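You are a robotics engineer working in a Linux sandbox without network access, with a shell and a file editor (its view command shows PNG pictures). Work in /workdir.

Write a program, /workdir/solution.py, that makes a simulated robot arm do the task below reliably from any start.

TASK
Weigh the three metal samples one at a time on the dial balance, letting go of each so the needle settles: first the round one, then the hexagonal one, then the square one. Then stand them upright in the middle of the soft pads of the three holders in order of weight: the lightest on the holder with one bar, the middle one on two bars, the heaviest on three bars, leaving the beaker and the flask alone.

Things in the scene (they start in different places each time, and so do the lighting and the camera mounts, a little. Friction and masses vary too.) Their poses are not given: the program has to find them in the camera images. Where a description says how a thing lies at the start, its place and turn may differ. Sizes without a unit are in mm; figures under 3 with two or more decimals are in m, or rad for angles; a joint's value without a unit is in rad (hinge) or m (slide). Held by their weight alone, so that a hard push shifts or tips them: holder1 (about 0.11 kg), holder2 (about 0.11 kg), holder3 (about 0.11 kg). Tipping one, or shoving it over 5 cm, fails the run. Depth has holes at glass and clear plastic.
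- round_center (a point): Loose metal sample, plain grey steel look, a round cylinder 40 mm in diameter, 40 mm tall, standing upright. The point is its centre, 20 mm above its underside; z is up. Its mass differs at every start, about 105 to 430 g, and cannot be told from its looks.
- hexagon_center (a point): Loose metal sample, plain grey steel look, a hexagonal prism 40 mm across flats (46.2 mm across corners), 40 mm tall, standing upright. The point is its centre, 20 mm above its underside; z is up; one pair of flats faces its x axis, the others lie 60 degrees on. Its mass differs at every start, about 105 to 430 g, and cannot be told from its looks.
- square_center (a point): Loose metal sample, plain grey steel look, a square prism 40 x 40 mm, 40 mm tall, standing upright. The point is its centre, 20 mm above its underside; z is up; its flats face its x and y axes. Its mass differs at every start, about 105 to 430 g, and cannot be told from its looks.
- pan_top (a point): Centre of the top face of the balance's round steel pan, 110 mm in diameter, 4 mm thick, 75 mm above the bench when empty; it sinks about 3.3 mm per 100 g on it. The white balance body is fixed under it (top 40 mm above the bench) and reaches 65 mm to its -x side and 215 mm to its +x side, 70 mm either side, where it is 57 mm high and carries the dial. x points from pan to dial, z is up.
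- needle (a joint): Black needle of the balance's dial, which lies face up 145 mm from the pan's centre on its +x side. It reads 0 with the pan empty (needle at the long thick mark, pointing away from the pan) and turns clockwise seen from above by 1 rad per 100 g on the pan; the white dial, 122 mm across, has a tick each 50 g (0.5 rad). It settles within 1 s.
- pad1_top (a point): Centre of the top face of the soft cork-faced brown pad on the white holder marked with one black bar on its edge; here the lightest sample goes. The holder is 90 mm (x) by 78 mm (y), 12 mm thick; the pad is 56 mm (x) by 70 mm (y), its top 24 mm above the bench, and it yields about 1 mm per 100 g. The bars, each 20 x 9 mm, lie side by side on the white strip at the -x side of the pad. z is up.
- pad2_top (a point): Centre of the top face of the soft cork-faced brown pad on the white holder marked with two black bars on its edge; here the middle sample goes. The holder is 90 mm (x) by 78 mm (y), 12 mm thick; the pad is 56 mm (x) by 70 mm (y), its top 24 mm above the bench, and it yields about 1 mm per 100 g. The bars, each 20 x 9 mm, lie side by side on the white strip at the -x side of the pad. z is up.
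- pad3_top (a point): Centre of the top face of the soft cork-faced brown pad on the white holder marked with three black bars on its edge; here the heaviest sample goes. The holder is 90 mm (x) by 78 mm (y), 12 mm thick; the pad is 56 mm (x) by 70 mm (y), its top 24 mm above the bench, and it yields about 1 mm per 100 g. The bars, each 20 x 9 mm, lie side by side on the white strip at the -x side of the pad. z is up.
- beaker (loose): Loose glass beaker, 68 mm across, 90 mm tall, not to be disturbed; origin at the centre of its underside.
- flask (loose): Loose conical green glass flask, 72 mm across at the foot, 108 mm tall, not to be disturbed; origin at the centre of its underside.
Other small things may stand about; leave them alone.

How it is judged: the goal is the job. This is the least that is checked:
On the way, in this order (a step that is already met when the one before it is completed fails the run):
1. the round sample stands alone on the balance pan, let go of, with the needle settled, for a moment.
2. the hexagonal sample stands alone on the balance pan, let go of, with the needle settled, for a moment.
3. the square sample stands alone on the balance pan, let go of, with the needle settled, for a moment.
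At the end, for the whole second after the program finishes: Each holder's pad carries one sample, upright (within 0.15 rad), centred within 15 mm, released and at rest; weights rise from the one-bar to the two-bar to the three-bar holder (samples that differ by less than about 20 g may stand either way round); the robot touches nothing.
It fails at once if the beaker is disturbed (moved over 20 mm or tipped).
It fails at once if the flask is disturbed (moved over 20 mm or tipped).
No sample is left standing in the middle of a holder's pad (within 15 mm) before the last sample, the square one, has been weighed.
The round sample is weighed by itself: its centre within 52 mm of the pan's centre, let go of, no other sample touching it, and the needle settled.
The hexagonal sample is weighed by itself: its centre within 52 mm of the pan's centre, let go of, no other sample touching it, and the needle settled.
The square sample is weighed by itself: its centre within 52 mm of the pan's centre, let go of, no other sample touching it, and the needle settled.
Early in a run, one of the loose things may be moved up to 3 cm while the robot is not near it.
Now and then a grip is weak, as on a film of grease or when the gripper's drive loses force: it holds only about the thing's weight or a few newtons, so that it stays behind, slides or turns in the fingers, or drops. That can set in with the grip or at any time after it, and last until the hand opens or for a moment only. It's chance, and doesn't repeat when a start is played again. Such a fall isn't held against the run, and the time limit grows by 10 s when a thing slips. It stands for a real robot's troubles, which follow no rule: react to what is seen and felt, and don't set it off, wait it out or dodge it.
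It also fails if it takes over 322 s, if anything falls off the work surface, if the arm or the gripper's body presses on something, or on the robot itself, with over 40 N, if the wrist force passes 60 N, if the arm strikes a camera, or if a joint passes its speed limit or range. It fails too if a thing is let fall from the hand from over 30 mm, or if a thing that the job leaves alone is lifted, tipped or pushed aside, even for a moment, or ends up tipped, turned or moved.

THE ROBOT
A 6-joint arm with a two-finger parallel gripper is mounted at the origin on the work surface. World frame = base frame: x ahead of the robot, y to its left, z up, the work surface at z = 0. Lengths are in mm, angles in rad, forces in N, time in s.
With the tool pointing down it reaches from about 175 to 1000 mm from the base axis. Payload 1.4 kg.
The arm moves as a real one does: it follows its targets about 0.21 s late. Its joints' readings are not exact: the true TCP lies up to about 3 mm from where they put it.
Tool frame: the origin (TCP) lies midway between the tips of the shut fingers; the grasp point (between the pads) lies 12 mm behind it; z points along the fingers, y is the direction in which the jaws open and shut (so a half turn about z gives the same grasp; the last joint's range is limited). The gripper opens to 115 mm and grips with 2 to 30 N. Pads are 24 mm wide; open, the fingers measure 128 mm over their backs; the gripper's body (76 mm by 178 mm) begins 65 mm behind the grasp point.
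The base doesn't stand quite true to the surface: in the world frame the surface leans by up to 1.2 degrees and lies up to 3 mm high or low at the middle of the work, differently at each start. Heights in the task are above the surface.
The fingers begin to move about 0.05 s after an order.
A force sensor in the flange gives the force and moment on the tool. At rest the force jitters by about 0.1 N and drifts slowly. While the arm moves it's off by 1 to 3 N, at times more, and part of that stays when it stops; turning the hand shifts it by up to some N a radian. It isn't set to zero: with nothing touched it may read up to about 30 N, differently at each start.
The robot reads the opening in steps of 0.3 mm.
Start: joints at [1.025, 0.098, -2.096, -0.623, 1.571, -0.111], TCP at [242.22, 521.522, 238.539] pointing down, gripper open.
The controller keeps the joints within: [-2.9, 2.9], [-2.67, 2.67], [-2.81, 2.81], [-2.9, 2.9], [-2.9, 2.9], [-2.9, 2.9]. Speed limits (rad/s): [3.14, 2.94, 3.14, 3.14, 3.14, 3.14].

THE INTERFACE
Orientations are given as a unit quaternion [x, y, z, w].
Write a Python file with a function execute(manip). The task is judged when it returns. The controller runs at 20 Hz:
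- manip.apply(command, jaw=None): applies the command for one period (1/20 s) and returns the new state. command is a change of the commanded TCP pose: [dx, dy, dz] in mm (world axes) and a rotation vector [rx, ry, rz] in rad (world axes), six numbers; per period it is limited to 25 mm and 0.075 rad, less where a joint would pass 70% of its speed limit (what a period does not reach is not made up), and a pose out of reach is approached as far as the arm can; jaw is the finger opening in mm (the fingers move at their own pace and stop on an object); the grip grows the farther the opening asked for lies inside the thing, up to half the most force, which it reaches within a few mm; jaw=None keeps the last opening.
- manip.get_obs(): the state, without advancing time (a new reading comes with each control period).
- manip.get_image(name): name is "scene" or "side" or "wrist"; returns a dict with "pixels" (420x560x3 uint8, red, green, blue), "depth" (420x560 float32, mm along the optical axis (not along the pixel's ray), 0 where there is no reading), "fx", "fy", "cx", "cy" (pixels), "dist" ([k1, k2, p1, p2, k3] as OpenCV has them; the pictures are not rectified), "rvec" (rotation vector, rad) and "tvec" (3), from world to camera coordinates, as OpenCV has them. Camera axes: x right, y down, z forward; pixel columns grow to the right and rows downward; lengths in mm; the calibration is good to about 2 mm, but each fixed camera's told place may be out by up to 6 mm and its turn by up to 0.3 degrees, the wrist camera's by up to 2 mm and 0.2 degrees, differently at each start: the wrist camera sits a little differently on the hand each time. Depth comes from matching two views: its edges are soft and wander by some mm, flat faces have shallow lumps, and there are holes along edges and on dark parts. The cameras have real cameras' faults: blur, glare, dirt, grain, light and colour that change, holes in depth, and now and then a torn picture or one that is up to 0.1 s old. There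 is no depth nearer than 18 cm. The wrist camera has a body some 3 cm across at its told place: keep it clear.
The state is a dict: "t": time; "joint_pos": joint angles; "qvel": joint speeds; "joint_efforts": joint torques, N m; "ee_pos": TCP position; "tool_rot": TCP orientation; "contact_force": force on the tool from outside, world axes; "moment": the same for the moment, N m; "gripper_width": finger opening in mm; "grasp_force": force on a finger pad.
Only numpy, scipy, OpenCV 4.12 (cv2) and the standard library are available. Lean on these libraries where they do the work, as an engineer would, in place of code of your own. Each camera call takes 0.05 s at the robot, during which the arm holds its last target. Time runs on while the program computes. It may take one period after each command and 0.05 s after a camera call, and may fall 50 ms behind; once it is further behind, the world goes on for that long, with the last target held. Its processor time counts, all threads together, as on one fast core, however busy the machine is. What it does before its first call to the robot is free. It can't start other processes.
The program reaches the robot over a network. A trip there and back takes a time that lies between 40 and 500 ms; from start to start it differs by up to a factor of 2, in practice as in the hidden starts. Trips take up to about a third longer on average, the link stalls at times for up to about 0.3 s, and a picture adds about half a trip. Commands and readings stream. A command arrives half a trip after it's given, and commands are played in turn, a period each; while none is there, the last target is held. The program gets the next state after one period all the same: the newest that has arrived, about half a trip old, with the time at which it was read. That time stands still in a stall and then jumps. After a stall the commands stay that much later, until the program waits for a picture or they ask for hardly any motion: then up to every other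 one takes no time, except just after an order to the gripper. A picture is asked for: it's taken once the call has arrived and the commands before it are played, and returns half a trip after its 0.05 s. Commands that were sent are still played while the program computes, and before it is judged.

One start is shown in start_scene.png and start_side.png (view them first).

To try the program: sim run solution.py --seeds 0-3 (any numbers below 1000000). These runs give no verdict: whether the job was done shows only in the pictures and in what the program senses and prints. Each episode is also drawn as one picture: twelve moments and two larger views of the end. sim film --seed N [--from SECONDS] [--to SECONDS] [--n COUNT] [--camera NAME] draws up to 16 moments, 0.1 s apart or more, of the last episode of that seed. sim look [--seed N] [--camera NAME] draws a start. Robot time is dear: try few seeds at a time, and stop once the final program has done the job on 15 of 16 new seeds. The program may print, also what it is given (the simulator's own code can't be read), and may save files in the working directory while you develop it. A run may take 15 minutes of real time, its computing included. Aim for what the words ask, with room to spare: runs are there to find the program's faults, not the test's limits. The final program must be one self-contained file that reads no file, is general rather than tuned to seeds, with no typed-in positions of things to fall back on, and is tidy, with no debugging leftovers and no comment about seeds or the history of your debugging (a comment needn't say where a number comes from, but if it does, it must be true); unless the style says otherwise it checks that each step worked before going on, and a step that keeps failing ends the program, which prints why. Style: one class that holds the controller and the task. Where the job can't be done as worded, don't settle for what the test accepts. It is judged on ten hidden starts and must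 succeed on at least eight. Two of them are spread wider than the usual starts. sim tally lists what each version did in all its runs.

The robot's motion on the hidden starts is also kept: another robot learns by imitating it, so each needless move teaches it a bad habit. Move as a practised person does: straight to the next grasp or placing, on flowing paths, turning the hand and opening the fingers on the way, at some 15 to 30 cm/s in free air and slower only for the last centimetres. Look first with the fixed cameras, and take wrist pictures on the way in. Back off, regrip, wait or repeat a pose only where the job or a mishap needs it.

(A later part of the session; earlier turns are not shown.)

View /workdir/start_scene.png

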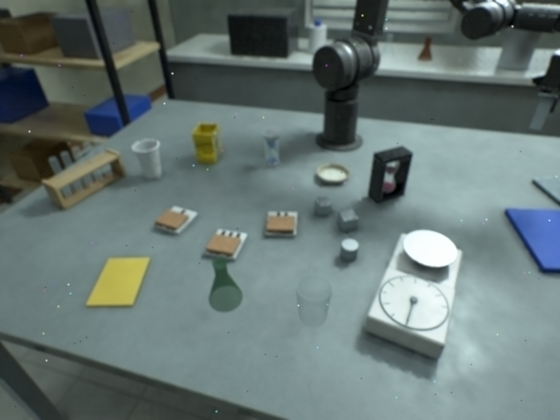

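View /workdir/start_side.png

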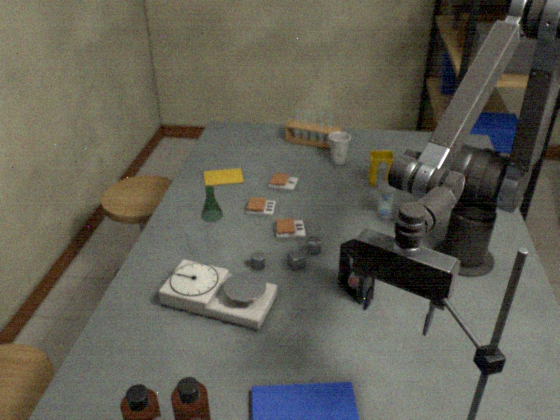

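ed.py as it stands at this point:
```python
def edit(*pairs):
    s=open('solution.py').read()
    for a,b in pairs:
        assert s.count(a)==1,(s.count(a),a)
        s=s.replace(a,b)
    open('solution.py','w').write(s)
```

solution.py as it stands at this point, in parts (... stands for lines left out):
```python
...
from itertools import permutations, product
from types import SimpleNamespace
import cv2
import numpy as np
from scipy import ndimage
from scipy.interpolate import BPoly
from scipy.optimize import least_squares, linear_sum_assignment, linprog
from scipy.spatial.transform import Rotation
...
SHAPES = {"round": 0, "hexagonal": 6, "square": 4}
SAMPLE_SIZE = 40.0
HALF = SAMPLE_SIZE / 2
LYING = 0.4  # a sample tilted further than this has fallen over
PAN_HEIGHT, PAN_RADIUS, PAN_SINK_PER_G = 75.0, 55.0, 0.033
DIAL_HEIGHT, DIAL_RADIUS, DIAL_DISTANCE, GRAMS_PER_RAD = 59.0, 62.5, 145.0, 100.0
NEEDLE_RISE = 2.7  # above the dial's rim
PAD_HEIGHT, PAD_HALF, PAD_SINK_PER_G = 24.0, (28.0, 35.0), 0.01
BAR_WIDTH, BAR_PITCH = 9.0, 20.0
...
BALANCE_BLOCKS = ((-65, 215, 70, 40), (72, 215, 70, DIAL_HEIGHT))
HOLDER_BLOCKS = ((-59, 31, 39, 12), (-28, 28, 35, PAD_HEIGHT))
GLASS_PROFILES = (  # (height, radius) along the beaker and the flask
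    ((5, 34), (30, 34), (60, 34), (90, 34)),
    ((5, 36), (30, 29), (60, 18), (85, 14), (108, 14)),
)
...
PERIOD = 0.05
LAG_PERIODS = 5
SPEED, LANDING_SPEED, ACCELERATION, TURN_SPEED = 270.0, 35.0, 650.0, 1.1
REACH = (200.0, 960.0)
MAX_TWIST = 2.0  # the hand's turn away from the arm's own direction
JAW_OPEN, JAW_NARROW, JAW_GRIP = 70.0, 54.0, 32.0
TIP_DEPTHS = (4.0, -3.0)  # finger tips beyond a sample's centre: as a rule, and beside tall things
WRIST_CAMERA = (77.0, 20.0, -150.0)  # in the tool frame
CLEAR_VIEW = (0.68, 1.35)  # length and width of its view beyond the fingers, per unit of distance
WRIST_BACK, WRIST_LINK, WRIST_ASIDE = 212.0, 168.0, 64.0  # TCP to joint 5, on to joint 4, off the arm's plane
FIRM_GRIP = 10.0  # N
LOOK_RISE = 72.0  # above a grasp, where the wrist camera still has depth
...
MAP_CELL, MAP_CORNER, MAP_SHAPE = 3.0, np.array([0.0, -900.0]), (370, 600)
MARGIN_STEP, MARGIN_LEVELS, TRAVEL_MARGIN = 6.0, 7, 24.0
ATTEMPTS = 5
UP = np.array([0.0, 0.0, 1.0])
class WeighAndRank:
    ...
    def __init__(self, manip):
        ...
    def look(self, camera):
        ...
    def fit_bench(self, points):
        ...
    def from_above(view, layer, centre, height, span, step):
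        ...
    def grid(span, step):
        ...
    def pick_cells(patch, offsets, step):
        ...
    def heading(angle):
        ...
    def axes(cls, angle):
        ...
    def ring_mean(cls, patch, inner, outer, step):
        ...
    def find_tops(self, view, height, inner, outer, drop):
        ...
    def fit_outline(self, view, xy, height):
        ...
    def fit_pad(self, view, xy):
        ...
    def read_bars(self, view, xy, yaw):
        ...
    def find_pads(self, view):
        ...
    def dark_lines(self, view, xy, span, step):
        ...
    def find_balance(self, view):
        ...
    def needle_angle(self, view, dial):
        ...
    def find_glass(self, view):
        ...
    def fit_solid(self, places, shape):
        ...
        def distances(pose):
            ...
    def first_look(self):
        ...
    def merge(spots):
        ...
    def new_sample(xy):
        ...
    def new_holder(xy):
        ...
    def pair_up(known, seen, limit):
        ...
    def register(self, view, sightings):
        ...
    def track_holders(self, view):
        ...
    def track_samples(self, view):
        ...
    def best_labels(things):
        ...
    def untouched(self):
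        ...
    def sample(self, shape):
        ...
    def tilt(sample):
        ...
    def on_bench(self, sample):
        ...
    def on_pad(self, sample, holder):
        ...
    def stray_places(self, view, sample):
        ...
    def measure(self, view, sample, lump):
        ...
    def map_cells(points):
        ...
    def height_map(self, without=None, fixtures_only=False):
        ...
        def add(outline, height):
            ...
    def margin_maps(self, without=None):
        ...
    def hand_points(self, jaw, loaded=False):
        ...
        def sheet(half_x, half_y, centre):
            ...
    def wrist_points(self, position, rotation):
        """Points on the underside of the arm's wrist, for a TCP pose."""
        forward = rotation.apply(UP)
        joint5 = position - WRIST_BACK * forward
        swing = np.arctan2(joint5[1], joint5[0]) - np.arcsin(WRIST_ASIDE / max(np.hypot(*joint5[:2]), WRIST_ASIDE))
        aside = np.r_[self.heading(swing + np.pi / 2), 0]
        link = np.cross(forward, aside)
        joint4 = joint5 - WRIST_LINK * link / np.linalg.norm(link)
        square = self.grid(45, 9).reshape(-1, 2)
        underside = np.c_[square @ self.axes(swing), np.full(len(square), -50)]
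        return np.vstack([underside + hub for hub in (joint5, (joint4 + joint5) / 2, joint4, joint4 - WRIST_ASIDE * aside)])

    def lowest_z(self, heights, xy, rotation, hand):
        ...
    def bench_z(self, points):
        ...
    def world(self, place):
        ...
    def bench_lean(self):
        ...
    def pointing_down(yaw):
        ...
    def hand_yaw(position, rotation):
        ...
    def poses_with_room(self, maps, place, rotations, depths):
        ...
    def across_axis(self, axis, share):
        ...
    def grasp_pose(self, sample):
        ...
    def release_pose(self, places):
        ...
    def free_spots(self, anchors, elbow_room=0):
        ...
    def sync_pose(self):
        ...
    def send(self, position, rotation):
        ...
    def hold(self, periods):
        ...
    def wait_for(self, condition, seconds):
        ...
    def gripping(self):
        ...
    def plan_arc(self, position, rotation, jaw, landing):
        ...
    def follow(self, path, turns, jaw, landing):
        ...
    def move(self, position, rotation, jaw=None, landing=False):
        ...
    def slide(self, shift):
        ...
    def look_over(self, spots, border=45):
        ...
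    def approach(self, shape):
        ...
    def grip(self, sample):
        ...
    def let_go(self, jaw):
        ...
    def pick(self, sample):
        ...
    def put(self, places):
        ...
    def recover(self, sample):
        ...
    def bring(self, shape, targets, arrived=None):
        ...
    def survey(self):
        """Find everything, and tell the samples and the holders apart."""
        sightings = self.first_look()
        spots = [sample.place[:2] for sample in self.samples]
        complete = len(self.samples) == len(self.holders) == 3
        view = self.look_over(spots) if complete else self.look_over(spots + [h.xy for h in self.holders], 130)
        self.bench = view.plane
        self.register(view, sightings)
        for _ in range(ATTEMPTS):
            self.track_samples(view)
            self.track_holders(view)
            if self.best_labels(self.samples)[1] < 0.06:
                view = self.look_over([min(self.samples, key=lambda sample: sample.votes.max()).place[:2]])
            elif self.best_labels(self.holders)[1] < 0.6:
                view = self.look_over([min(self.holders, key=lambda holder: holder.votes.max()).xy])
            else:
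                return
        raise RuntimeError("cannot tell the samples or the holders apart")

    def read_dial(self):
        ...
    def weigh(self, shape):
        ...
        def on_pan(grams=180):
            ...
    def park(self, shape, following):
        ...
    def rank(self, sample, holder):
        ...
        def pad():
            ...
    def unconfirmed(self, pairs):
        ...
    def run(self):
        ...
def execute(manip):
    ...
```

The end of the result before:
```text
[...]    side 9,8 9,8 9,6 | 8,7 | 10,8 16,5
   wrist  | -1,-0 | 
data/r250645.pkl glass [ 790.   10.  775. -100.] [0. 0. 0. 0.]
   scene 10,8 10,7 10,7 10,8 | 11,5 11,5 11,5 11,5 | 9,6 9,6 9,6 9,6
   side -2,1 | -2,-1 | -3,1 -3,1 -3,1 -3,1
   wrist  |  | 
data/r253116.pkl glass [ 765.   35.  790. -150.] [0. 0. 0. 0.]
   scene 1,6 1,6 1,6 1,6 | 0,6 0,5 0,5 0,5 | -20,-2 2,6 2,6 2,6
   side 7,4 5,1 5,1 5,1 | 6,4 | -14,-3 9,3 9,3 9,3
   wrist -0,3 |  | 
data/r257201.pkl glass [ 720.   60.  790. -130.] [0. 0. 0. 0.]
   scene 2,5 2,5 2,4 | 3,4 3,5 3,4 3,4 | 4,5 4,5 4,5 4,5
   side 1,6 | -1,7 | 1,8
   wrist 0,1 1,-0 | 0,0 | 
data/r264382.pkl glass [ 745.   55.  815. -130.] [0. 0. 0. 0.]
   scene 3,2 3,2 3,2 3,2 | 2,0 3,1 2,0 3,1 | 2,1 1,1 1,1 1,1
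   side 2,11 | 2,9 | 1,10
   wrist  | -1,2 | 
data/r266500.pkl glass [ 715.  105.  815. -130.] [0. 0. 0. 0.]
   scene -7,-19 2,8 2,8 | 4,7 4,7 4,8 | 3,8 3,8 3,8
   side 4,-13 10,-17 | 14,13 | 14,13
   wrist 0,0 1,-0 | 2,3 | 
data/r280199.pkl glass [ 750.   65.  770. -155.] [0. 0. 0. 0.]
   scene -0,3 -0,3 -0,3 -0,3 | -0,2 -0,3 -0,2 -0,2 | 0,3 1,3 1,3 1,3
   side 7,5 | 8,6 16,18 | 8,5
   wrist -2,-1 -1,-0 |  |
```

```bash
cd /workdir; cat > slid_tail.py <<'E'
_B=_D
class _D(_B):
    n=0
    def grip(s,x):
        s.n+=1
        if s.n in SLID: s.slide(SLID[s.n]*UP);s.p('FORCED SLIDE',s.n)
        return super().grip(x)
    def let_go(s,j):
        s.p('letgo Fz %.1f max %.1f'%(s.state['contact_force'][2]-s.unloaded,max(l[2]['contact_force'][2] for l in s.manip.log[-110:])-s.unloaded));super().let_go(j)
AUDIT=True
SLID={1:14,4:12,6:14}
E
cat solution.py dbg_tail.py slid_tail.py > dbg.py; sim run dbg.py --seeds 13-14
```

```text
seed 13: ran (75.94 s, 2.44 s of it while the program computed)
  peaks (forces smoothed over 0.04 s; joint_speed as a share of its limit): {'wrist_N': 34.59, 'joint_speed': 0.35}
  printed:
      [4.8] survey h[592. -34.][0.49 0.61 0.36] s[618. 130.][0.43 0.38 0.73] r[489. 173.][0.58 0.4  0.28] lead 0.30 2.70 ['scene', 'side'] [ 734.   95.  799. -165.]
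      [8.5] FORCED SLIDE 1
      [11.7] letgo Fz 4.3 max 5.7
      [14.1] dial [212, 205]
    15.2 s: the round sample weighs 209 g
      [17.6] letgo Fz -2.6 max 5.6
      [25.3] letgo Fz 0.4 max 4.4
      [28.3] FORCED SLIDE 4
    29.3 s: the hexagonal sample weighs 128 g
      [32.1] ease 33.202625986949414
      [33.0] ease 10.121382487495769
      [33.9] letgo Fz 4.9 max 33.6
      [41.0] letgo Fz -1.6 max 5.6
      [44.0] FORCED SLIDE 6
    45.0 s: the square sample weighs 414 g
      [48.9] ease 17.095542097500733
      [49.8] letgo Fz 4.0 max 20.3
      [57.2] letgo Fz -1.9 max 6.4
      [66.2] letgo Fz -2.0 max 6.6
      [68.0] unconf 0 [False, True, True]
    done; on one, two and three bars: hexagonal, round, square
    T 68.025 pics 15
      [70.4] AUDIT hexagonal 128 hexagonal 0.61 off [-0.3  -0.54] [57. 72.] [2.86 0.15 0.55]
      [72.5] AUDIT round 209 round 0.45 off [-2.99  1.73] [57. 71.] [0.34 2.81 0.14]
      [74.4] AUDIT square 414 square 0.64 off [-0.14  3.71] [70. 56.] [0.4  0.   2.79]
    id 224928
seed 14: ran (86.67 s, 2.56 s of it while the program computed)
  peaks (forces smoothed over 0.04 s; joint_speed as a share of its limit): {'wrist_N': 30.15, 'joint_speed': 0.23}
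  printed:
      [5.8] survey s[570.  82.][0.36 0.35 0.67] h[628.  19.][0.58 0.61 0.35] r[518. -71.][0.57 0.39 0.29] lead 0.21 3.41 ['scene', 'side'] [ 763.   78.  828. -117.]
      [9.8] FORCED SLIDE 1
      [13.8] letgo Fz 5.7 max 7.8
    18.2 s: the round sample weighs 158 g
      [21.0] letgo Fz -2.2 max 6.5
      [28.6] letgo Fz -2.8 max 4.5
      [32.2] FORCED SLIDE 4
    33.3 s: the hexagonal sample weighs 370 g
      [36.4] ease 29.070481326330253
      [37.3] letgo Fz 4.2 max 29.2
    43.6 s: lost hold of the square sample; looking for it
      [47.5] FORCED SLIDE 6
      [51.0] letgo Fz 2.9 max 4.9
    55.5 s: the square sample weighs 341 g
      [59.0] letgo Fz -3.2 max 0.8
      [66.7] letgo Fz -2.0 max 6.3
      [74.5] letgo Fz -2.6 max 5.9
      [77.6] unconf 0 [True, False, False]
    done; on one, two and three bars: round, square, hexagonal
    T 77.5833 pics 17
      [80.5] AUDIT round 158 round 0.50 off [-1.35 -0.68] [58. 72.] [2.02 0.29 0.59]
      [82.6] AUDIT square 341 square 0.64 off [-0.31 -2.27] [71. 62.] [0.63 2.58 0.  ]
      [85.0] AUDIT hexagonal 370 round 0.56 off [-1.29 -3.  ] [70. 56.] [0.56 0.03 2.63]
    id 248784
seed 13 drawn, picture: /workdir/pics/film_29_13.png
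seed 14 drawn, picture: /workdir/pics/film_29_14.png
2 run
```

```bash
cd /workdir; sed -i 's/self.best_labels(self.samples)\[1\] < 0.06/self.best_labels(self.samples)[1] < 0.1/' solution.py; awk 'length>120{print FILENAME": "FNR": "length}' solution.py; sed -n '1,80p;/what is known/,/ clearance$/p' solution.py
```

```bash
cd /workdir; sed -n '/-- motion/,$p' solution.py
```

```text
solution.py: 582: 124
"""Weigh three metal samples on a dial balance and rank them on three holders.

Lengths are in mm, angles in rad. A "place" is (x, y, height above the bench).
"""
from itertools import permutations, product
from types import SimpleNamespace

import cv2
import numpy as np
from scipy import ndimage
from scipy.interpolate import BPoly
from scipy.optimize import least_squares, linear_sum_assignment, linprog
from scipy.spatial.transform import Rotation

# The things. Shapes are listed in weighing order, with their number of flats.
SHAPES = {"round": 0, "hexagonal": 6, "square": 4}
SAMPLE_SIZE = 40.0
HALF = SAMPLE_SIZE / 2
LYING = 0.4  # a sample tilted further than this has fallen over
PAN_HEIGHT, PAN_RADIUS, PAN_SINK_PER_G = 75.0, 55.0, 0.033
DIAL_HEIGHT, DIAL_RADIUS, DIAL_DISTANCE, GRAMS_PER_RAD = 59.0, 62.5, 145.0, 100.0
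NEEDLE_RISE = 2.7  # above the dial's rim
PAD_HEIGHT, PAD_HALF, PAD_SINK_PER_G = 24.0, (28.0, 35.0), 0.01
BAR_WIDTH, BAR_PITCH = 9.0, 20.0
# Blocks as (x from, x to, half width, height), about the pan's and the pad's centre.
BALANCE_BLOCKS = ((-65, 215, 70, 40), (72, 215, 70, DIAL_HEIGHT))
HOLDER_BLOCKS = ((-59, 31, 39, 12), (-28, 28, 35, PAD_HEIGHT))
GLASS_PROFILES = (  # (height, radius) along the beaker and the flask
    ((5, 34), (30, 34), (60, 34), (90, 34)),
    ((5, 36), (30, 29), (60, 18), (85, 14), (108, 14)),
)

# The robot.
PERIOD = 0.05
LAG_PERIODS = 5
SPEED, LANDING_SPEED, ACCELERATION, TURN_SPEED = 270.0, 35.0, 650.0, 1.1
REACH = (200.0, 960.0)
MAX_TWIST = 2.0  # the hand's turn away from the arm's own direction
JAW_OPEN, JAW_NARROW, JAW_GRIP = 70.0, 54.0, 32.0
TIP_DEPTHS = (4.0, -3.0)  # finger tips beyond a sample's centre: as a rule, and beside tall things
WRIST_CAMERA = (77.0, 20.0, -150.0)  # in the tool frame
CLEAR_VIEW = (0.68, 1.35)  # length and width of its view beyond the fingers, per unit of distance
WRIST_BACK, WRIST_LINK, WRIST_ASIDE = 212.0, 168.0, 64.0  # TCP to joint 5, on to joint 4, off the arm's plane
FIRM_GRIP = 10.0  # N
LOOK_RISE = 72.0  # above a grasp, where the wrist camera still has depth

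# The map of heights that paths and grasps are checked against.
MAP_CELL, MAP_CORNER, MAP_SHAPE = 3.0, np.array([0.0, -900.0]), (370, 600)
MARGIN_STEP, MARGIN_LEVELS, TRAVEL_MARGIN = 6.0, 7, 24.0

ATTEMPTS = 5
UP = np.array([0.0, 0.0, 1.0])


class WeighAndRank:
    """Controller and task. A step that keeps failing raises RuntimeError."""

    def __init__(self, manip):
        self.manip = manip
        self.state = manip.get_obs()
        self.position = self.rotation = None  # the TCP pose as commanded
        self.sync_pose()
        self.jaw = float(self.state["gripper_width"])
        self.rays = {}
        self.bench = None  # z = a x + b y + c
        self.samples, self.holders = [], []
        self.pan = self.balance_yaw = None
        self.dials = {}  # per fixed camera: the centres of pan and dial, and the needle at rest
        self.offsets = {"wrist": np.zeros(2)}  # from each camera's xy to the hand's
        self.glass = []
        self.clutter = np.zeros(MAP_SHAPE, np.float32)
        self.held = None
        self.tip_depth = TIP_DEPTHS[0]
        self.unloaded = 0.0  # the upward force reading with an empty hand

    # ------------------------------------------------------------ pictures

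    def look(self, camera):
        """Take a picture and work out the place that each pixel shows."""
        if camera == "wrist":
    # ------------------------------------------------------- what is known

    def first_look(self):
        """Find the things with the fixed cameras; returns what each of them saw."""
        sightings = {}
        for _ in range(ATTEMPTS):
            for camera in ("scene", "side"):
                view = self.look(camera)
                tops = [top for top in self.find_tops(view, SAMPLE_SIZE, 15, 38, 9) if top[0] > 0.72]
                sightings[camera] = SimpleNamespace(
                    view=view, tops=[xy for _, xy in tops[:3]], pads=self.find_pads(view)[:3])
                balance = self.find_balance(view)
                if balance:
                    pan, dial = balance
                    yaw = np.arctan2(*(dial - pan)[::-1])
                    zero = self.needle_angle(view, dial)
                    if zero is not None and np.cos(zero - yaw) > np.cos(0.15):
                        self.dials[camera] = SimpleNamespace(pan=pan, xy=dial, zero=zero)
            tops = self.merge([xy for seen in sightings.values() for xy in seen.tops])
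            pads = self.merge([pad.xy for seen in sightings.values() for pad in seen.pads])
            if self.dials and len(tops) == len(pads) == 3:
                break
        else:
            if not (self.dials and tops and pads):
                raise RuntimeError("the fixed cameras do not show the balance, samples and holders")
        self.samples = [self.new_sample(xy) for xy in tops]
        self.holders = [self.new_holder(xy) for xy in pads]
        return sightings

    @staticmethod
    def merge(spots):
        """Up to three distinct spots, those seen most often first."""
        groups = []
        for xy in spots:
            group = min(groups, key=lambda group: np.linalg.norm(group[0] - xy), default=None)
            if group and np.linalg.norm(group[0] - xy) < 42:
                group.append(xy)
            else:
                groups.append([xy])
        return [np.mean(group, axis=0) for group in sorted(groups, key=len, reverse=True)[:3]]

    @staticmethod
    def new_sample(xy):
        return SimpleNamespace(place=np.r_[xy, HALF], turn=Rotation.identity(), votes=np.zeros(3),
                               shape=None, grams=None, weighed_time=None, lost=False, axis_in_hand=None)

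    @staticmethod
    def new_holder(xy):
        return SimpleNamespace(xy=xy, yaw=0.0, votes=np.zeros(3), seen_at={}, seen_time=0.0)

    @staticmethod
    def pair_up(known, seen, limit):
        """Index pairs of known and seen spots that lie within the limit of each other."""
        if not len(known) or not len(seen):
            return []
        gaps = np.minimum(np.linalg.norm(np.array(known)[:, None] - np.array(seen), axis=-1), limit)
        return [(i, j) for i, j in zip(*linear_sum_assignment(gaps)) if gaps[i, j] < limit]

    def register(self, view, sightings):
        """Tie the fixed cameras to the hand through a wrist picture, and map the clutter."""
        fits = (max(self.fit_outline(view, xy, SAMPLE_SIZE).values(), key=lambda fit: fit[0])
                for score, xy in self.find_tops(view, SAMPLE_SIZE, 15, 38, 9) if score > 0.7)
        tops = [xy for score, xy, _ in fits if score > 0.36]
        pads = [pad.xy for pad in self.find_pads(view)]
        for camera, seen in sightings.items():
            close, far = tops + pads, seen.tops + [pad.xy for pad in seen.pads]
            shifts = [close[i] - far[j] for i, j in self.pair_up(close, far, 30)]
            self.offsets[camera] = np.median(shifts, axis=0) if shifts else np.zeros(2)
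        self.samples = [self.new_sample(xy) for xy in self.merge(tops + [s.place[:2] for s in self.samples])]
        self.holders = [self.new_holder(xy) for xy in self.merge(pads + [holder.xy for holder in self.holders])]
        if len(self.samples) < 3 or len(self.holders) < 3:
            raise RuntimeError(f"found only {len(self.samples)} samples and {len(self.holders)} holders")
        self.pan = np.mean([dial.pan + self.offsets[camera] for camera, dial in self.dials.items()], axis=0)
        self.balance_yaw = np.angle(sum(np.exp(1j * dial.zero) for dial in self.dials.values()))
        balance = cv2.dilate(self.height_map(fixtures_only=True), np.ones((13, 13), np.uint8))
        for camera, seen in sightings.items():
            self.track_holders(seen.view)
            places = seen.view.places + np.r_[self.offsets[camera], 0]
            noise = 11 if camera == "scene" else 18
            places = places[(places[:, 2] > noise) & (places[:, 2] < 190)]  # below the arm
            loose = [(sample.place[:2], 45) for sample in self.samples] + [(holder.xy, 85) for holder in self.holders]
            for xy, radius in loose + [(xy + self.offsets[camera], 50) for xy in seen.tops]:
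                places = places[(np.linalg.norm(places[:, :2] - xy, axis=1) > radius) | (places[:, 2] > 55)]
            places = places[balance[self.map_cells(places)] < 30]
            np.maximum.at(self.clutter, self.map_cells(places), places[:, 2])
        self.find_glass(sightings["scene"].view)

    def track_holders(self, view):
        """Update the holders' places and bar counts from a picture."""
        for holder in self.holders:
            if any(np.linalg.norm(sample.place[:2] - holder.xy) < 45 for sample in self.samples):
                continue
            pad = self.fit_pad(view, holder.xy - self.offsets[view.camera])
            if not pad:
                continue
            xy = pad.xy + self.offsets[view.camera]
            before = holder.seen_at.get(view.camera, xy)
            if np.linalg.norm(xy - holder.xy) > 9 or np.linalg.norm(xy - before) > 4:
                holder.seen_at.clear()  # it has been moved
            holder.seen_at[view.camera] = xy
            holder.xy = holder.seen_at.get("wrist", np.mean(list(holder.seen_at.values()), axis=0))
            holder.yaw, holder.seen_time = pad.yaw, self.state["t"]
            holder.votes += pad.bars

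    def track_samples(self, view):
        """Update the samples that stand on the bench from a wrist picture; name them until one is taken."""
        naming = self.untouched()
        standing = [sample for sample in self.samples if self.on_bench(sample)]
        tops = [xy for score, xy in self.find_tops(view, SAMPLE_SIZE, 15, 38, 9) if score > 0.6]
        for i, j in self.pair_up([sample.place[:2] for sample in standing], tops, 48):
            fits = self.fit_outline(view, tops[j], SAMPLE_SIZE)
            score, xy, yaw = max(fits.values(), key=lambda fit: fit[0]) if naming else fits[standing[i].shape]
            if score > 0.36:
                standing[i].place, standing[i].turn = np.r_[xy, HALF], Rotation.from_euler("z", yaw)
                standing[i].votes += [fit[0] for fit in fits.values()]
        if naming:
            for sample, index in zip(self.samples, self.best_labels(self.samples)[0]):
                sample.shape = list(SHAPES)[index]

    @staticmethod
    def best_labels(things):
        """The one-to-one labelling with the most votes, and its lead over the next best."""
        totals = sorted((sum(thing.votes[label] for thing, label in zip(things, labels)), labels)
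                        for labels in permutations(range(3)))
        return totals[-1][1], totals[-1][0] - totals[-2][0]

    def untouched(self):
        return all(sample.axis_in_hand is None for sample in self.samples)

    def sample(self, shape):
        return next(sample for sample in self.samples if sample.shape == shape)

    @staticmethod
    def tilt(sample):
        return np.arccos(min(1.0, sample.turn.apply(UP)[2]))

    def on_bench(self, sample):
        return sample.place[2] < HALF + 4 and self.tilt(sample) < 0.1

    def on_pad(self, sample, holder):
        return (np.linalg.norm(sample.place[:2] - holder.xy) < 9 and self.tilt(sample) < 0.1
                and abs(sample.place[2] - HALF - PAD_HEIGHT) < 9)

    def stray_places(self, view, sample):
        """Places on the lump nearest to the sample's last place that no other thing explains, or None."""
        close = view.camera == "wrist"
        places = view.places + np.r_[self.offsets[view.camera], 0]
        above = places[:, 2] - self.margin_maps(sample)[0 if close else 1][self.map_cells(places)]
        places = places[(above > 17) & (above < 62) & (places[:, 2] > 28) & (places[:, 0] > 0)
                        & (np.hypot(places[:, 0], places[:, 1]) < REACH[1])]
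        covered = np.zeros(MAP_SHAPE, np.uint8)
        covered[self.map_cells(places)] = 1
        covered = cv2.morphologyEx(covered, cv2.MORPH_CLOSE, np.ones((3, 3), np.uint8))
        lumps = np.argwhere(self.ring_mean(covered, 0, 15, MAP_CELL) > 0.7) * MAP_CELL + MAP_CORNER
        if not len(lumps):
            return None
        xy = lumps[np.linalg.norm(lumps - sample.place[:2], axis=1).argmin()]
        for _ in range(5):
            lump = places[np.linalg.norm(places[:, :2] - xy, axis=1) < 32]
            xy = lump[:, :2].mean(axis=0)
        return lump

    def measure(self, view, sample, lump):
        """Set a sample's pose from a close wrist picture; False if the fingers may hide part of it."""
        ahead, aside, _ = self.rotation.apply(self.world(lump.mean(axis=0)) - self.position, inverse=True)
        in_sight = (abs(ahead) < 40 and abs(aside) < 18) or (25 < ahead < 80 and abs(aside) < 60)
        score, xy, yaw = self.fit_outline(view, lump[:, :2].mean(axis=0), np.percentile(lump[:, 2], 60))[sample.shape]
        face = lump[np.linalg.norm(lump[:, :2] - xy, axis=1) < 16.5, 2]
        flat = len(face) > 50 and np.ptp(np.percentile(face, [4, 96])) < 4.2
        if flat and score > (0.3 if in_sight else 0.45):
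            sample.place, sample.turn = np.r_[xy, np.median(face) - HALF], Rotation.from_euler("z", yaw)
            return True
        if in_sight:
            sample.place, sample.turn = self.fit_solid(lump, sample.shape)
        return in_sight

    # ----------------------------------------------------------- clearance
```

```text
    # -------------------------------------------------------------- motion

    def sync_pose(self):
        """Take the resting arm's reading as the commanded pose."""
        self.position = np.array(self.state["ee_pos"], float)
        self.rotation = Rotation.from_quat(self.state["tool_rot"])

    def send(self, position, rotation):
        command = np.r_[position - self.position, (rotation * self.rotation.inv()).as_rotvec()]
        self.state = self.manip.apply(command, self.jaw)
        self.position, self.rotation = position, rotation
        if self.held and self.gripping():
            self.held.place[:2] = self.state["ee_pos"][:2]

    def hold(self, periods):
        for _ in range(periods):
            self.send(self.position, self.rotation)

    def wait_for(self, condition, seconds):
        for _ in range(int(seconds / PERIOD)):
            if condition():
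                return True
            self.hold(1)
        return condition()

    def gripping(self):
        return SAMPLE_SIZE - 4 < self.state["gripper_width"] < JAW_NARROW - 4

    def plan_arc(self, position, rotation, jaw, landing):
        """Poses along the lowest smooth arc to a pose that clears everything on the bench."""
        share = np.linspace(0, 1, 121)
        weights = BPoly(np.eye(6)[:, None], [0, 1])(share)
        leaving = self.bench is not None and self.position[2] < TRAVEL_MARGIN + self.lowest_z(
            self.margin_maps()[-1], self.position, self.rotation, self.hand_points(self.jaw, bool(self.held)))
        across = weights @ np.interp(np.arange(6), [2 if leaving else 0, 3 if landing else 5], [0, 1])
        path = self.position + np.outer(across, position - self.position)
        yaws = self.hand_yaw(self.position, self.rotation), self.hand_yaw(position, rotation)
        lean = Rotation.from_euler("z", yaws[0] - yaws[1]) * rotation * self.rotation.inv()
        turns = (Rotation.from_euler("z", across * (yaws[1] - yaws[0]))
                 * Rotation.from_rotvec(np.outer(across, lean.as_rotvec())) * self.rotation)
        if self.bench is None:
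            return path, turns

        # The margin grows with the distance from either end, where the hand is meant to be close.
        maps, hand = self.margin_maps(), self.hand_points(max(jaw, SAMPLE_SIZE), bool(self.held))
        sweep = np.linalg.norm((position - self.position)[:2]) + 40 * abs(yaws[1] - yaws[0]) + 60 * lean.magnitude()
        away = np.minimum(across, 1 - across) * sweep
        checked = [i for i in range(0, len(share), 2) if away[i] > 5]
        floor = []
        for i in checked:
            margin = min(TRAVEL_MARGIN, 0.6 * away[i])
            floor.append(self.lowest_z(maps[int(margin / MARGIN_STEP)], path[i], turns[i], hand) + margin)
        start, end = self.position[2], position[2]
        controls = np.linspace(start, end, 6)
        if checked:
            controls[1:3] = np.maximum(controls[1:3], start + 30 if leaving else -np.inf)
            controls[3:5] = np.maximum(controls[3:5], end + 30 if landing else -np.inf)
            pairs = np.array([[0, 1, 1, 0, 0, 0], [0, 0, 0, 1, 1, 0]]).T
            controls += pairs @ linprog([1, 1], -weights[checked] @ pairs, weights[checked] @ controls - floor).x
        path[:, 2] = weights @ controls
        return path, turns

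    def follow(self, path, turns, jaw, landing):
        """Run along poses within the speed limits. Brakes and returns False if the sample is lost."""
        steps = np.diff(path, axis=0)
        spins = (turns[1:] * turns[:-1].inv()).as_rotvec()
        lengths = np.hypot(np.linalg.norm(steps, axis=1), np.linalg.norm(spins, axis=1) * SPEED / TURN_SPEED) + 1e-6
        bend = np.linalg.norm(np.diff(steps / lengths[:, None], axis=0), axis=1) / lengths[1:]
        speeds = np.r_[0, np.clip(np.sqrt(ACCELERATION / (bend + 1e-9)), LANDING_SPEED, SPEED), 0]
        distance = np.r_[0, np.cumsum(lengths)]
        if landing:
            speeds = np.minimum(speeds, LANDING_SPEED + 4 * (distance[-1] - distance))
        speeds = np.sqrt((speeds ** 2 + 2 * ACCELERATION * np.abs(distance[:, None] - distance)).min(axis=1))
        times = np.r_[0, np.cumsum(2 * lengths / (speeds[1:] + speeds[:-1]))]
        clock, pace = 0.0, 1.0
        while clock < times[-1] and pace > 0:
            if pace < 1 or (self.held and not self.gripping()):
                pace -= 0.25
            clock += pace * PERIOD
            if jaw < self.jaw or clock > times[-1] / 2:  # open wider only when clear of the start
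                self.jaw = jaw
            index = np.interp(clock, times, np.arange(len(times)))
            i = min(int(index), len(steps) - 1)
            self.send(path[i] + (index - i) * steps[i], Rotation.from_rotvec((index - i) * spins[i]) * turns[i])
        return pace == 1

    def move(self, position, rotation, jaw=None, landing=False):
        jaw = jaw or self.jaw
        return self.follow(*self.plan_arc(position, rotation, jaw, landing), jaw, landing)

    def slide(self, shift):
        """A short, slow, straight move."""
        path = self.position + np.outer(np.linspace(0, 1, 41), shift)
        return self.follow(path, Rotation.concatenate([self.rotation] * len(path)), self.jaw, landing=True)

    def look_over(self, spots, border=45):
        """Take a wrist picture from the lowest pose that shows all the spots beyond the fingers."""
        spots = np.array(spots)
        options = []
        for twist in np.linspace(-0.6, 1.4, 11):
            yaw = np.arctan2(*spots.mean(axis=0)[::-1]) + twist
            local = spots @ self.axes(yaw).T
            low, high = local.min(axis=0) - border, local.max(axis=0) + border
            distance = np.clip(((high - low) / CLEAR_VIEW).max(), 300, 620)
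            eye = np.r_[((low + high) / 2 + (0.09 * distance, 0)) @ self.axes(yaw), SAMPLE_SIZE + distance]
            options.append((distance + 50 * abs(twist - 0.2), yaw, eye))
        _, yaw, eye = min(options)
        rotation = self.pointing_down(yaw)
        self.move(eye - rotation.apply(WRIST_CAMERA), rotation, JAW_GRIP if self.held else JAW_OPEN)
        return self.look("wrist")

    # ------------------------------------------------------------ handling

    def approach(self, shape):
        """Go above a sample and measure it there; search for it if it is not where it was."""
        for _ in range(ATTEMPTS):
            sample = self.sample(shape)
            grasp = None if sample.lost else self.grasp_pose(sample)
            yaw = grasp.yaw if grasp else self.hand_yaw(self.position, self.rotation)
            rotation = self.bench_lean() * self.pointing_down(yaw)
            position = self.world(sample.place) + (LOOK_RISE + 50 * sample.lost) * UP
            position[2] = max(position[2], TRAVEL_MARGIN + self.lowest_z(
                self.margin_maps()[4], position, rotation, self.hand_points(JAW_OPEN)))
            self.move(position, rotation, JAW_OPEN)
            view = self.look("wrist")
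            self.track_holders(view)
            if not sample.lost:
                self.track_samples(view)
            if sample.shape != shape:
                continue
            lump = self.stray_places(view, sample)
            sample.lost = lump is None
            if lump is not None and self.measure(view, sample, lump):
                return sample
            for camera in ("scene", "side"):
                if lump is None:
                    lump = self.stray_places(self.look(camera), sample)
            if lump is None:
                lump = self.stray_places(self.look_over([sample.place[:2]], border=180), sample)
            if lump is not None:
                sample.place = np.r_[lump[:, :2].mean(axis=0), np.median(lump[:, 2]) - HALF]
        raise RuntimeError(f"cannot find the {shape} sample")

    def grip(self, sample):
        """Close the fingers on a sample, anew if the grip feels weak; True if they hold it."""
        self.hold(3)
        self.unloaded = self.state["contact_force"][2]
        for _ in range(ATTEMPTS):
            self.jaw = JAW_GRIP
            self.wait_for(lambda: self.state["grasp_force"] > 1 or self.state["gripper_width"] < SAMPLE_SIZE + 1, 2.5)
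            self.hold(3)
            if not self.gripping():
                return False
            if self.state["grasp_force"] > FIRM_GRIP:
                break
            print(f"{self.state['t']:.1f} s: weak grip on the {sample.shape} sample; gripping anew")
            self.let_go(JAW_NARROW)
        else:
            raise RuntimeError(f"the grip on the {sample.shape} sample stays weak")
        axis = self.rotation.apply((self.bench_lean() * sample.turn).apply(UP), inverse=True)
        sample.axis_in_hand = axis if axis[2] < 0 else -axis
        self.held = sample
        return True

    def let_go(self, jaw):
        self.held, self.jaw = None, jaw
        if not self.wait_for(lambda: self.state["gripper_width"] > JAW_NARROW - 4, 2.5):
            raise RuntimeError("the fingers do not open")

    def pick(self, sample):
        grasp = self.grasp_pose(sample)
        if not grasp:
            raise RuntimeError(f"the hand has no room around the {sample.shape} sample")
        if self.tilt(sample) >= LYING:
            self.move(grasp.position + 50 * UP, grasp.rotation, grasp.jaw)
        self.move(grasp.position, grasp.rotation, grasp.jaw, landing=True)
        self.tip_depth = grasp.depth
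        return self.grip(sample)

    def put(self, places):
        """Carry the held sample to one of the places and let go of it; False if it is lost on the way."""
        sample, pose = self.held, self.release_pose(places)
        carried = self.move(pose.position, pose.rotation, landing=True)
        if carried:
            self.wait_for(lambda: np.linalg.norm(self.state["ee_pos"] - self.position) < 3, 1.2)
        # A sample that has slid down in the fingers lands early: ease off before letting go.
        for _ in range(ATTEMPTS):
            if carried and self.gripping() and self.state["contact_force"][2] - self.unloaded > 7:
                self.slide(4 * UP)
                self.hold(14)
        if not (carried and self.gripping()):
            return False
        self.let_go(pose.jaw)
        sample.place, sample.turn = np.array(pose.place), Rotation.from_euler("z", pose.yaw - np.pi / 2)
        return True

    def recover(self, sample):
        """After a miss or a slip, open the hand and expect the sample below where it was last held."""
        print(f"{self.state['t']:.1f} s: lost hold of the {sample.shape} sample; looking for it")
        self.held, self.jaw = None, max(JAW_NARROW, self.state["gripper_width"] + 8)
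        self.hold(LAG_PERIODS)
        sample.place[2] = self.height_map(fixtures_only=True)[self.map_cells(sample.place)] + HALF
        sample.turn, sample.lost = Rotation.identity(), True

    def bring(self, shape, targets, arrived=None):
        """Stand a sample at one of targets(), unless a close look shows that it has arrived already."""
        for _ in range(ATTEMPTS + 2):
            sample = self.held
            if not sample:
                sample = self.approach(shape)
                if arrived and arrived(sample):
                    return
                if self.untouched() and any(np.linalg.norm(xy - sample.place[:2]) < 165 for xy in self.glass):
                    self.find_glass(self.look("scene"))  # it may have been moved since the first look
                if not self.pick(sample):
                    self.recover(sample)
                    continue
            # A sample that has fallen over is first stood up on the bench, to be taken anew from above.
            askew = sample.axis_in_hand[2] > -0.99
            if not self.put(self.free_spots([sample.place[:2]], 35) if askew else targets()):
                self.recover(sample)
            elif askew:
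                self.slide(45 * UP)
            else:
                return
        raise RuntimeError(f"keeps losing the {shape} sample")

    # ------------------------------------------------------------ the task

    def survey(self):
        """Find everything, and tell the samples and the holders apart."""
        sightings = self.first_look()
        spots = [sample.place[:2] for sample in self.samples]
        complete = len(self.samples) == len(self.holders) == 3
        view = self.look_over(spots) if complete else self.look_over(spots + [h.xy for h in self.holders], 130)
        self.bench = view.plane
        self.register(view, sightings)
        for _ in range(ATTEMPTS):
            self.track_samples(view)
            self.track_holders(view)
            if self.best_labels(self.samples)[1] < 0.1:
                view = self.look_over([min(self.samples, key=lambda sample: sample.votes.max()).place[:2]])
            elif self.best_labels(self.holders)[1] < 0.6:
                view = self.look_over([min(self.holders, key=lambda holder: holder.votes.max()).xy])
            else:
                return
        raise RuntimeError("cannot tell the samples or the holders apart")

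    def read_dial(self):
        """Grams on the pan, once two pictures agree."""
        readings = []
        for camera in list(self.dials) * ATTEMPTS:
            view = self.look(camera)
            if camera == "scene":
                self.track_holders(view)
                self.find_glass(view)
            angle = self.needle_angle(view, self.dials[camera].xy)
            if angle is None:
                continue
            grams = ((self.balance_yaw - angle + 0.5) % (2 * np.pi) - 0.5) * GRAMS_PER_RAD
            for earlier in readings:
                if abs(grams - earlier) < 8:
                    return (grams + earlier) / 2
            readings.append(grams)
        raise RuntimeError("cannot get a steady reading of the dial")

    def weigh(self, shape):
        """Stand a sample on the pan, read the dial with the fingers open, and take hold of it again."""
        def on_pan(grams=180):
            return np.r_[self.pan, PAN_HEIGHT + HALF - grams * PAN_SINK_PER_G]

        for _ in range(ATTEMPTS):
            self.bring(shape, lambda: [on_pan()])
            sample = self.sample(shape)
            self.hold(round(0.6 / PERIOD))
            grams = self.read_dial()
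            if grams > 60:
                sample.place = on_pan(grams)
                self.slide(self.world(sample.place) - self.tip_depth * UP - self.position)
                if self.grip(sample) and self.state["gripper_width"] < SAMPLE_SIZE + 3:
                    print(f"{self.state['t']:.1f} s: the {shape} sample weighs {grams:.0f} g")
                    sample.grams, sample.weighed_time = grams, self.state["t"]
                    return
            self.recover(sample)
        raise RuntimeError(f"the {shape} sample does not stay standing on the pan")

    def park(self, shape, following):
        """Leave a weighed sample on the bench, on the way to the next one and towards the holders."""
        anchors = [self.pan, self.sample(following).place[:2], np.mean([h.xy for h in self.holders], axis=0)]
        self.bring(shape, lambda: self.free_spots(anchors), self.on_bench)

    def rank(self, sample, holder):
        """Stand a sample on a holder's pad, looking on the way if the pad was last seen early in the run."""
        def pad():
            if holder.seen_time < self.sample("hexagonal").weighed_time:
                self.track_holders(self.look_over([holder.xy]))
            return [np.r_[holder.xy, PAD_HEIGHT + HALF - sample.grams * PAD_SINK_PER_G / 2]]

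        self.bring(sample.shape, pad, lambda seen: self.on_pad(seen, holder))

    def unconfirmed(self, pairs):
        """Those (sample, holder) pairs for which no camera shows the sample's top over the pad's middle."""
        for camera in ("scene", "side", "wrist"):
            if pairs:
                tops = self.find_tops(self.look(camera), PAD_HEIGHT + SAMPLE_SIZE - 3, 15, 38, 9)
                tops = [xy + self.offsets[camera] for score, xy in tops if score > 0.8]
                pairs = [pair for pair in pairs if all(np.linalg.norm(xy - pair[1].xy) > 10 for xy in tops)]
        return pairs

    def run(self):
        self.survey()
        shapes = list(SHAPES)
        for shape, following in zip(shapes, shapes[1:] + [None]):
            self.weigh(shape)
            if following:
                self.park(shape, following)
        by_bars = [self.holders[i] for i in np.argsort(self.best_labels(self.holders)[0])]
        pairs = list(zip(sorted(self.samples, key=lambda sample: sample.grams), by_bars))
        waiting = list(pairs)
        while waiting:
            waiting.sort(key=lambda pair: np.linalg.norm(pair[0].place[:2] - self.position[:2]))
            self.rank(*waiting.pop(0))
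        self.move(self.position + LOOK_RISE * UP, self.rotation)
        for sample, holder in self.unconfirmed(pairs):
            for _ in range(ATTEMPTS):
                if self.on_pad(self.approach(sample.shape), holder):
                    break
                self.rank(sample, holder)
            else:
                raise RuntimeError(f"the {sample.shape} sample does not stay on its pad")
        print("done; on one, two and three bars:", ", ".join(sample.shape for sample, _ in pairs))


def execute(manip):
    try:
        WeighAndRank(manip).run()
    except RuntimeError as problem:
        print(f"stopped: {problem}")
```

```bash
cd /workdir; python3 - <<'E'
from ed import edit
edit(("""        return np.vstack([underside + hub for hub in (joint5, (joint4 + joint5) / 2, joint4, joint4 - WRIST_ASIDE * aside)])
""","""        hubs = joint5, (joint4 + joint5) / 2, joint4, joint4 - WRIST_ASIDE * aside
        return np.vstack([underside + hub for hub in hubs])
"""),
("""        carried = self.move(pose.position, pose.rotation, landing=True)
        if carried:
            self.wait_for(lambda: np.linalg.norm(self.state["ee_pos"] - self.position) < 3, 1.2)
        # A sample that has slid down in the fingers lands early: ease off before letting go.
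        for _ in range(ATTEMPTS):
            if carried and self.gripping() and self.state["contact_force"][2] - self.unloaded > 7:
                self.slide(4 * UP)
                self.hold(14)
        if not (carried and self.gripping()):
            return False
""","""        if not self.move(pose.position, pose.rotation, landing=True):
            return False
        self.wait_for(lambda: np.linalg.norm(self.state["ee_pos"] - self.position) < 3 or not self.gripping(), 1.2)
        self.ease_off()
        if not self.gripping():
            return False
"""),
("""    def recover(self""","""    def ease_off(self):
        \"\"\"A sample that has slid down in the fingers lands early: rise for as long as that relieves it.\"\"\"
        before = np.inf
        for _ in range(ATTEMPTS):
            push = self.state["contact_force"][2] - self.unloaded
            if not (self.gripping() and 7 < push < before - 0.7):
                return
            before = push
            self.slide(4 * UP)
            self.hold(round(0.8 / PERIOD))

    def recover(self"""),
("""                self.track_holders(self.look_over([holder.xy]))
            return""","""                self.track_holders(self.look_over([holder.xy], border=70))
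            return"""))
E
cat > rare_tail.py <<'E'
_B=_D
class _D(_B):
    k=0
    def rank(s,x,h):
        s.k+=1
        if s.k==1: h.seen_time=0;h.xy=h.xy+[18,-15]
        super().rank(x,h);s.p('ranked',x.shape,h.xy,h.seen_time)
    def put(s,places):
        if s.k==2: places=[places[0]+[0,14,0]]
        return super().put(places)
AUDIT=True
E
cat solution.py dbg_tail.py rare_tail.py > dbg.py; sim run dbg.py --seeds 15
```

```text
seed 15: ran (98.53 s, 3.13 s of it while the program computed)
  peaks (forces smoothed over 0.04 s; joint_speed as a share of its limit): {'wrist_N': 6.82, 'joint_speed': 0.33}
  printed:
      [6.1] survey s[719.  19.][0.38 0.38 0.69] h[558.  39.][0.59 0.65 0.4 ] r[ 443. -114.][0.56 0.34 0.26] lead 0.28 5.58 ['scene', 'side'] [ 793.   74.  778. -111.]
    18.6 s: the round sample weighs 169 g
    33.2 s: the hexagonal sample weighs 116 g
    34.5 s: lost hold of the hexagonal sample; looking for it
      [37.0] measure hexagonal [581.02 315.45  91.19] tilt 0.00 True
      [42.7] tight [718.98  19.45  17.89] 3 70.0 4.0 yaw 0.60
      [45.6] tight [719.93  21.5   24.96] 5 70.0 -3.0 yaw 0.60
    54.8 s: the square sample weighs 213 g
      [60.7] ranked square [ 615.59 -103.33] 58.05
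      [68.5] ranked hexagonal [ 569.2  -267.46] 58.05
      [77.4] ranked round [ 427.62 -224.8 ] 58.05
      [80.8] unconf 1 [True, True, True]
      [82.9] measure hexagonal [ 568.43 -252.25   42.89] tilt 0.00 True
      [84.2] measure hexagonal [ 568.28 -252.28   42.84] tilt 0.00 True
      [88.5] ranked hexagonal [ 569.2  -267.46] 58.05
      [90.3] measure hexagonal [ 568.67 -266.36   42.84] tilt 0.00 True
    done; on one, two and three bars: hexagonal, round, square
    T 90.2583 pics 22
      [92.2] AUDIT hexagonal 116 hexagonal 0.60 off [-0.41  1.05] [60. 71.] [2.81 0.24 0.55]
      [94.4] AUDIT round 169 round 0.51 off [-1.56  2.5 ] [57. 72.] [0.13 2.77 0.02]
      [96.8] AUDIT square 213 square 0.68 off [-1.82  0.07] [57. 71.] [0.39 0.02 2.74]
    id 226901
seed 15 drawn, picture: /workdir/pics/film_30_15.png
1 run
```

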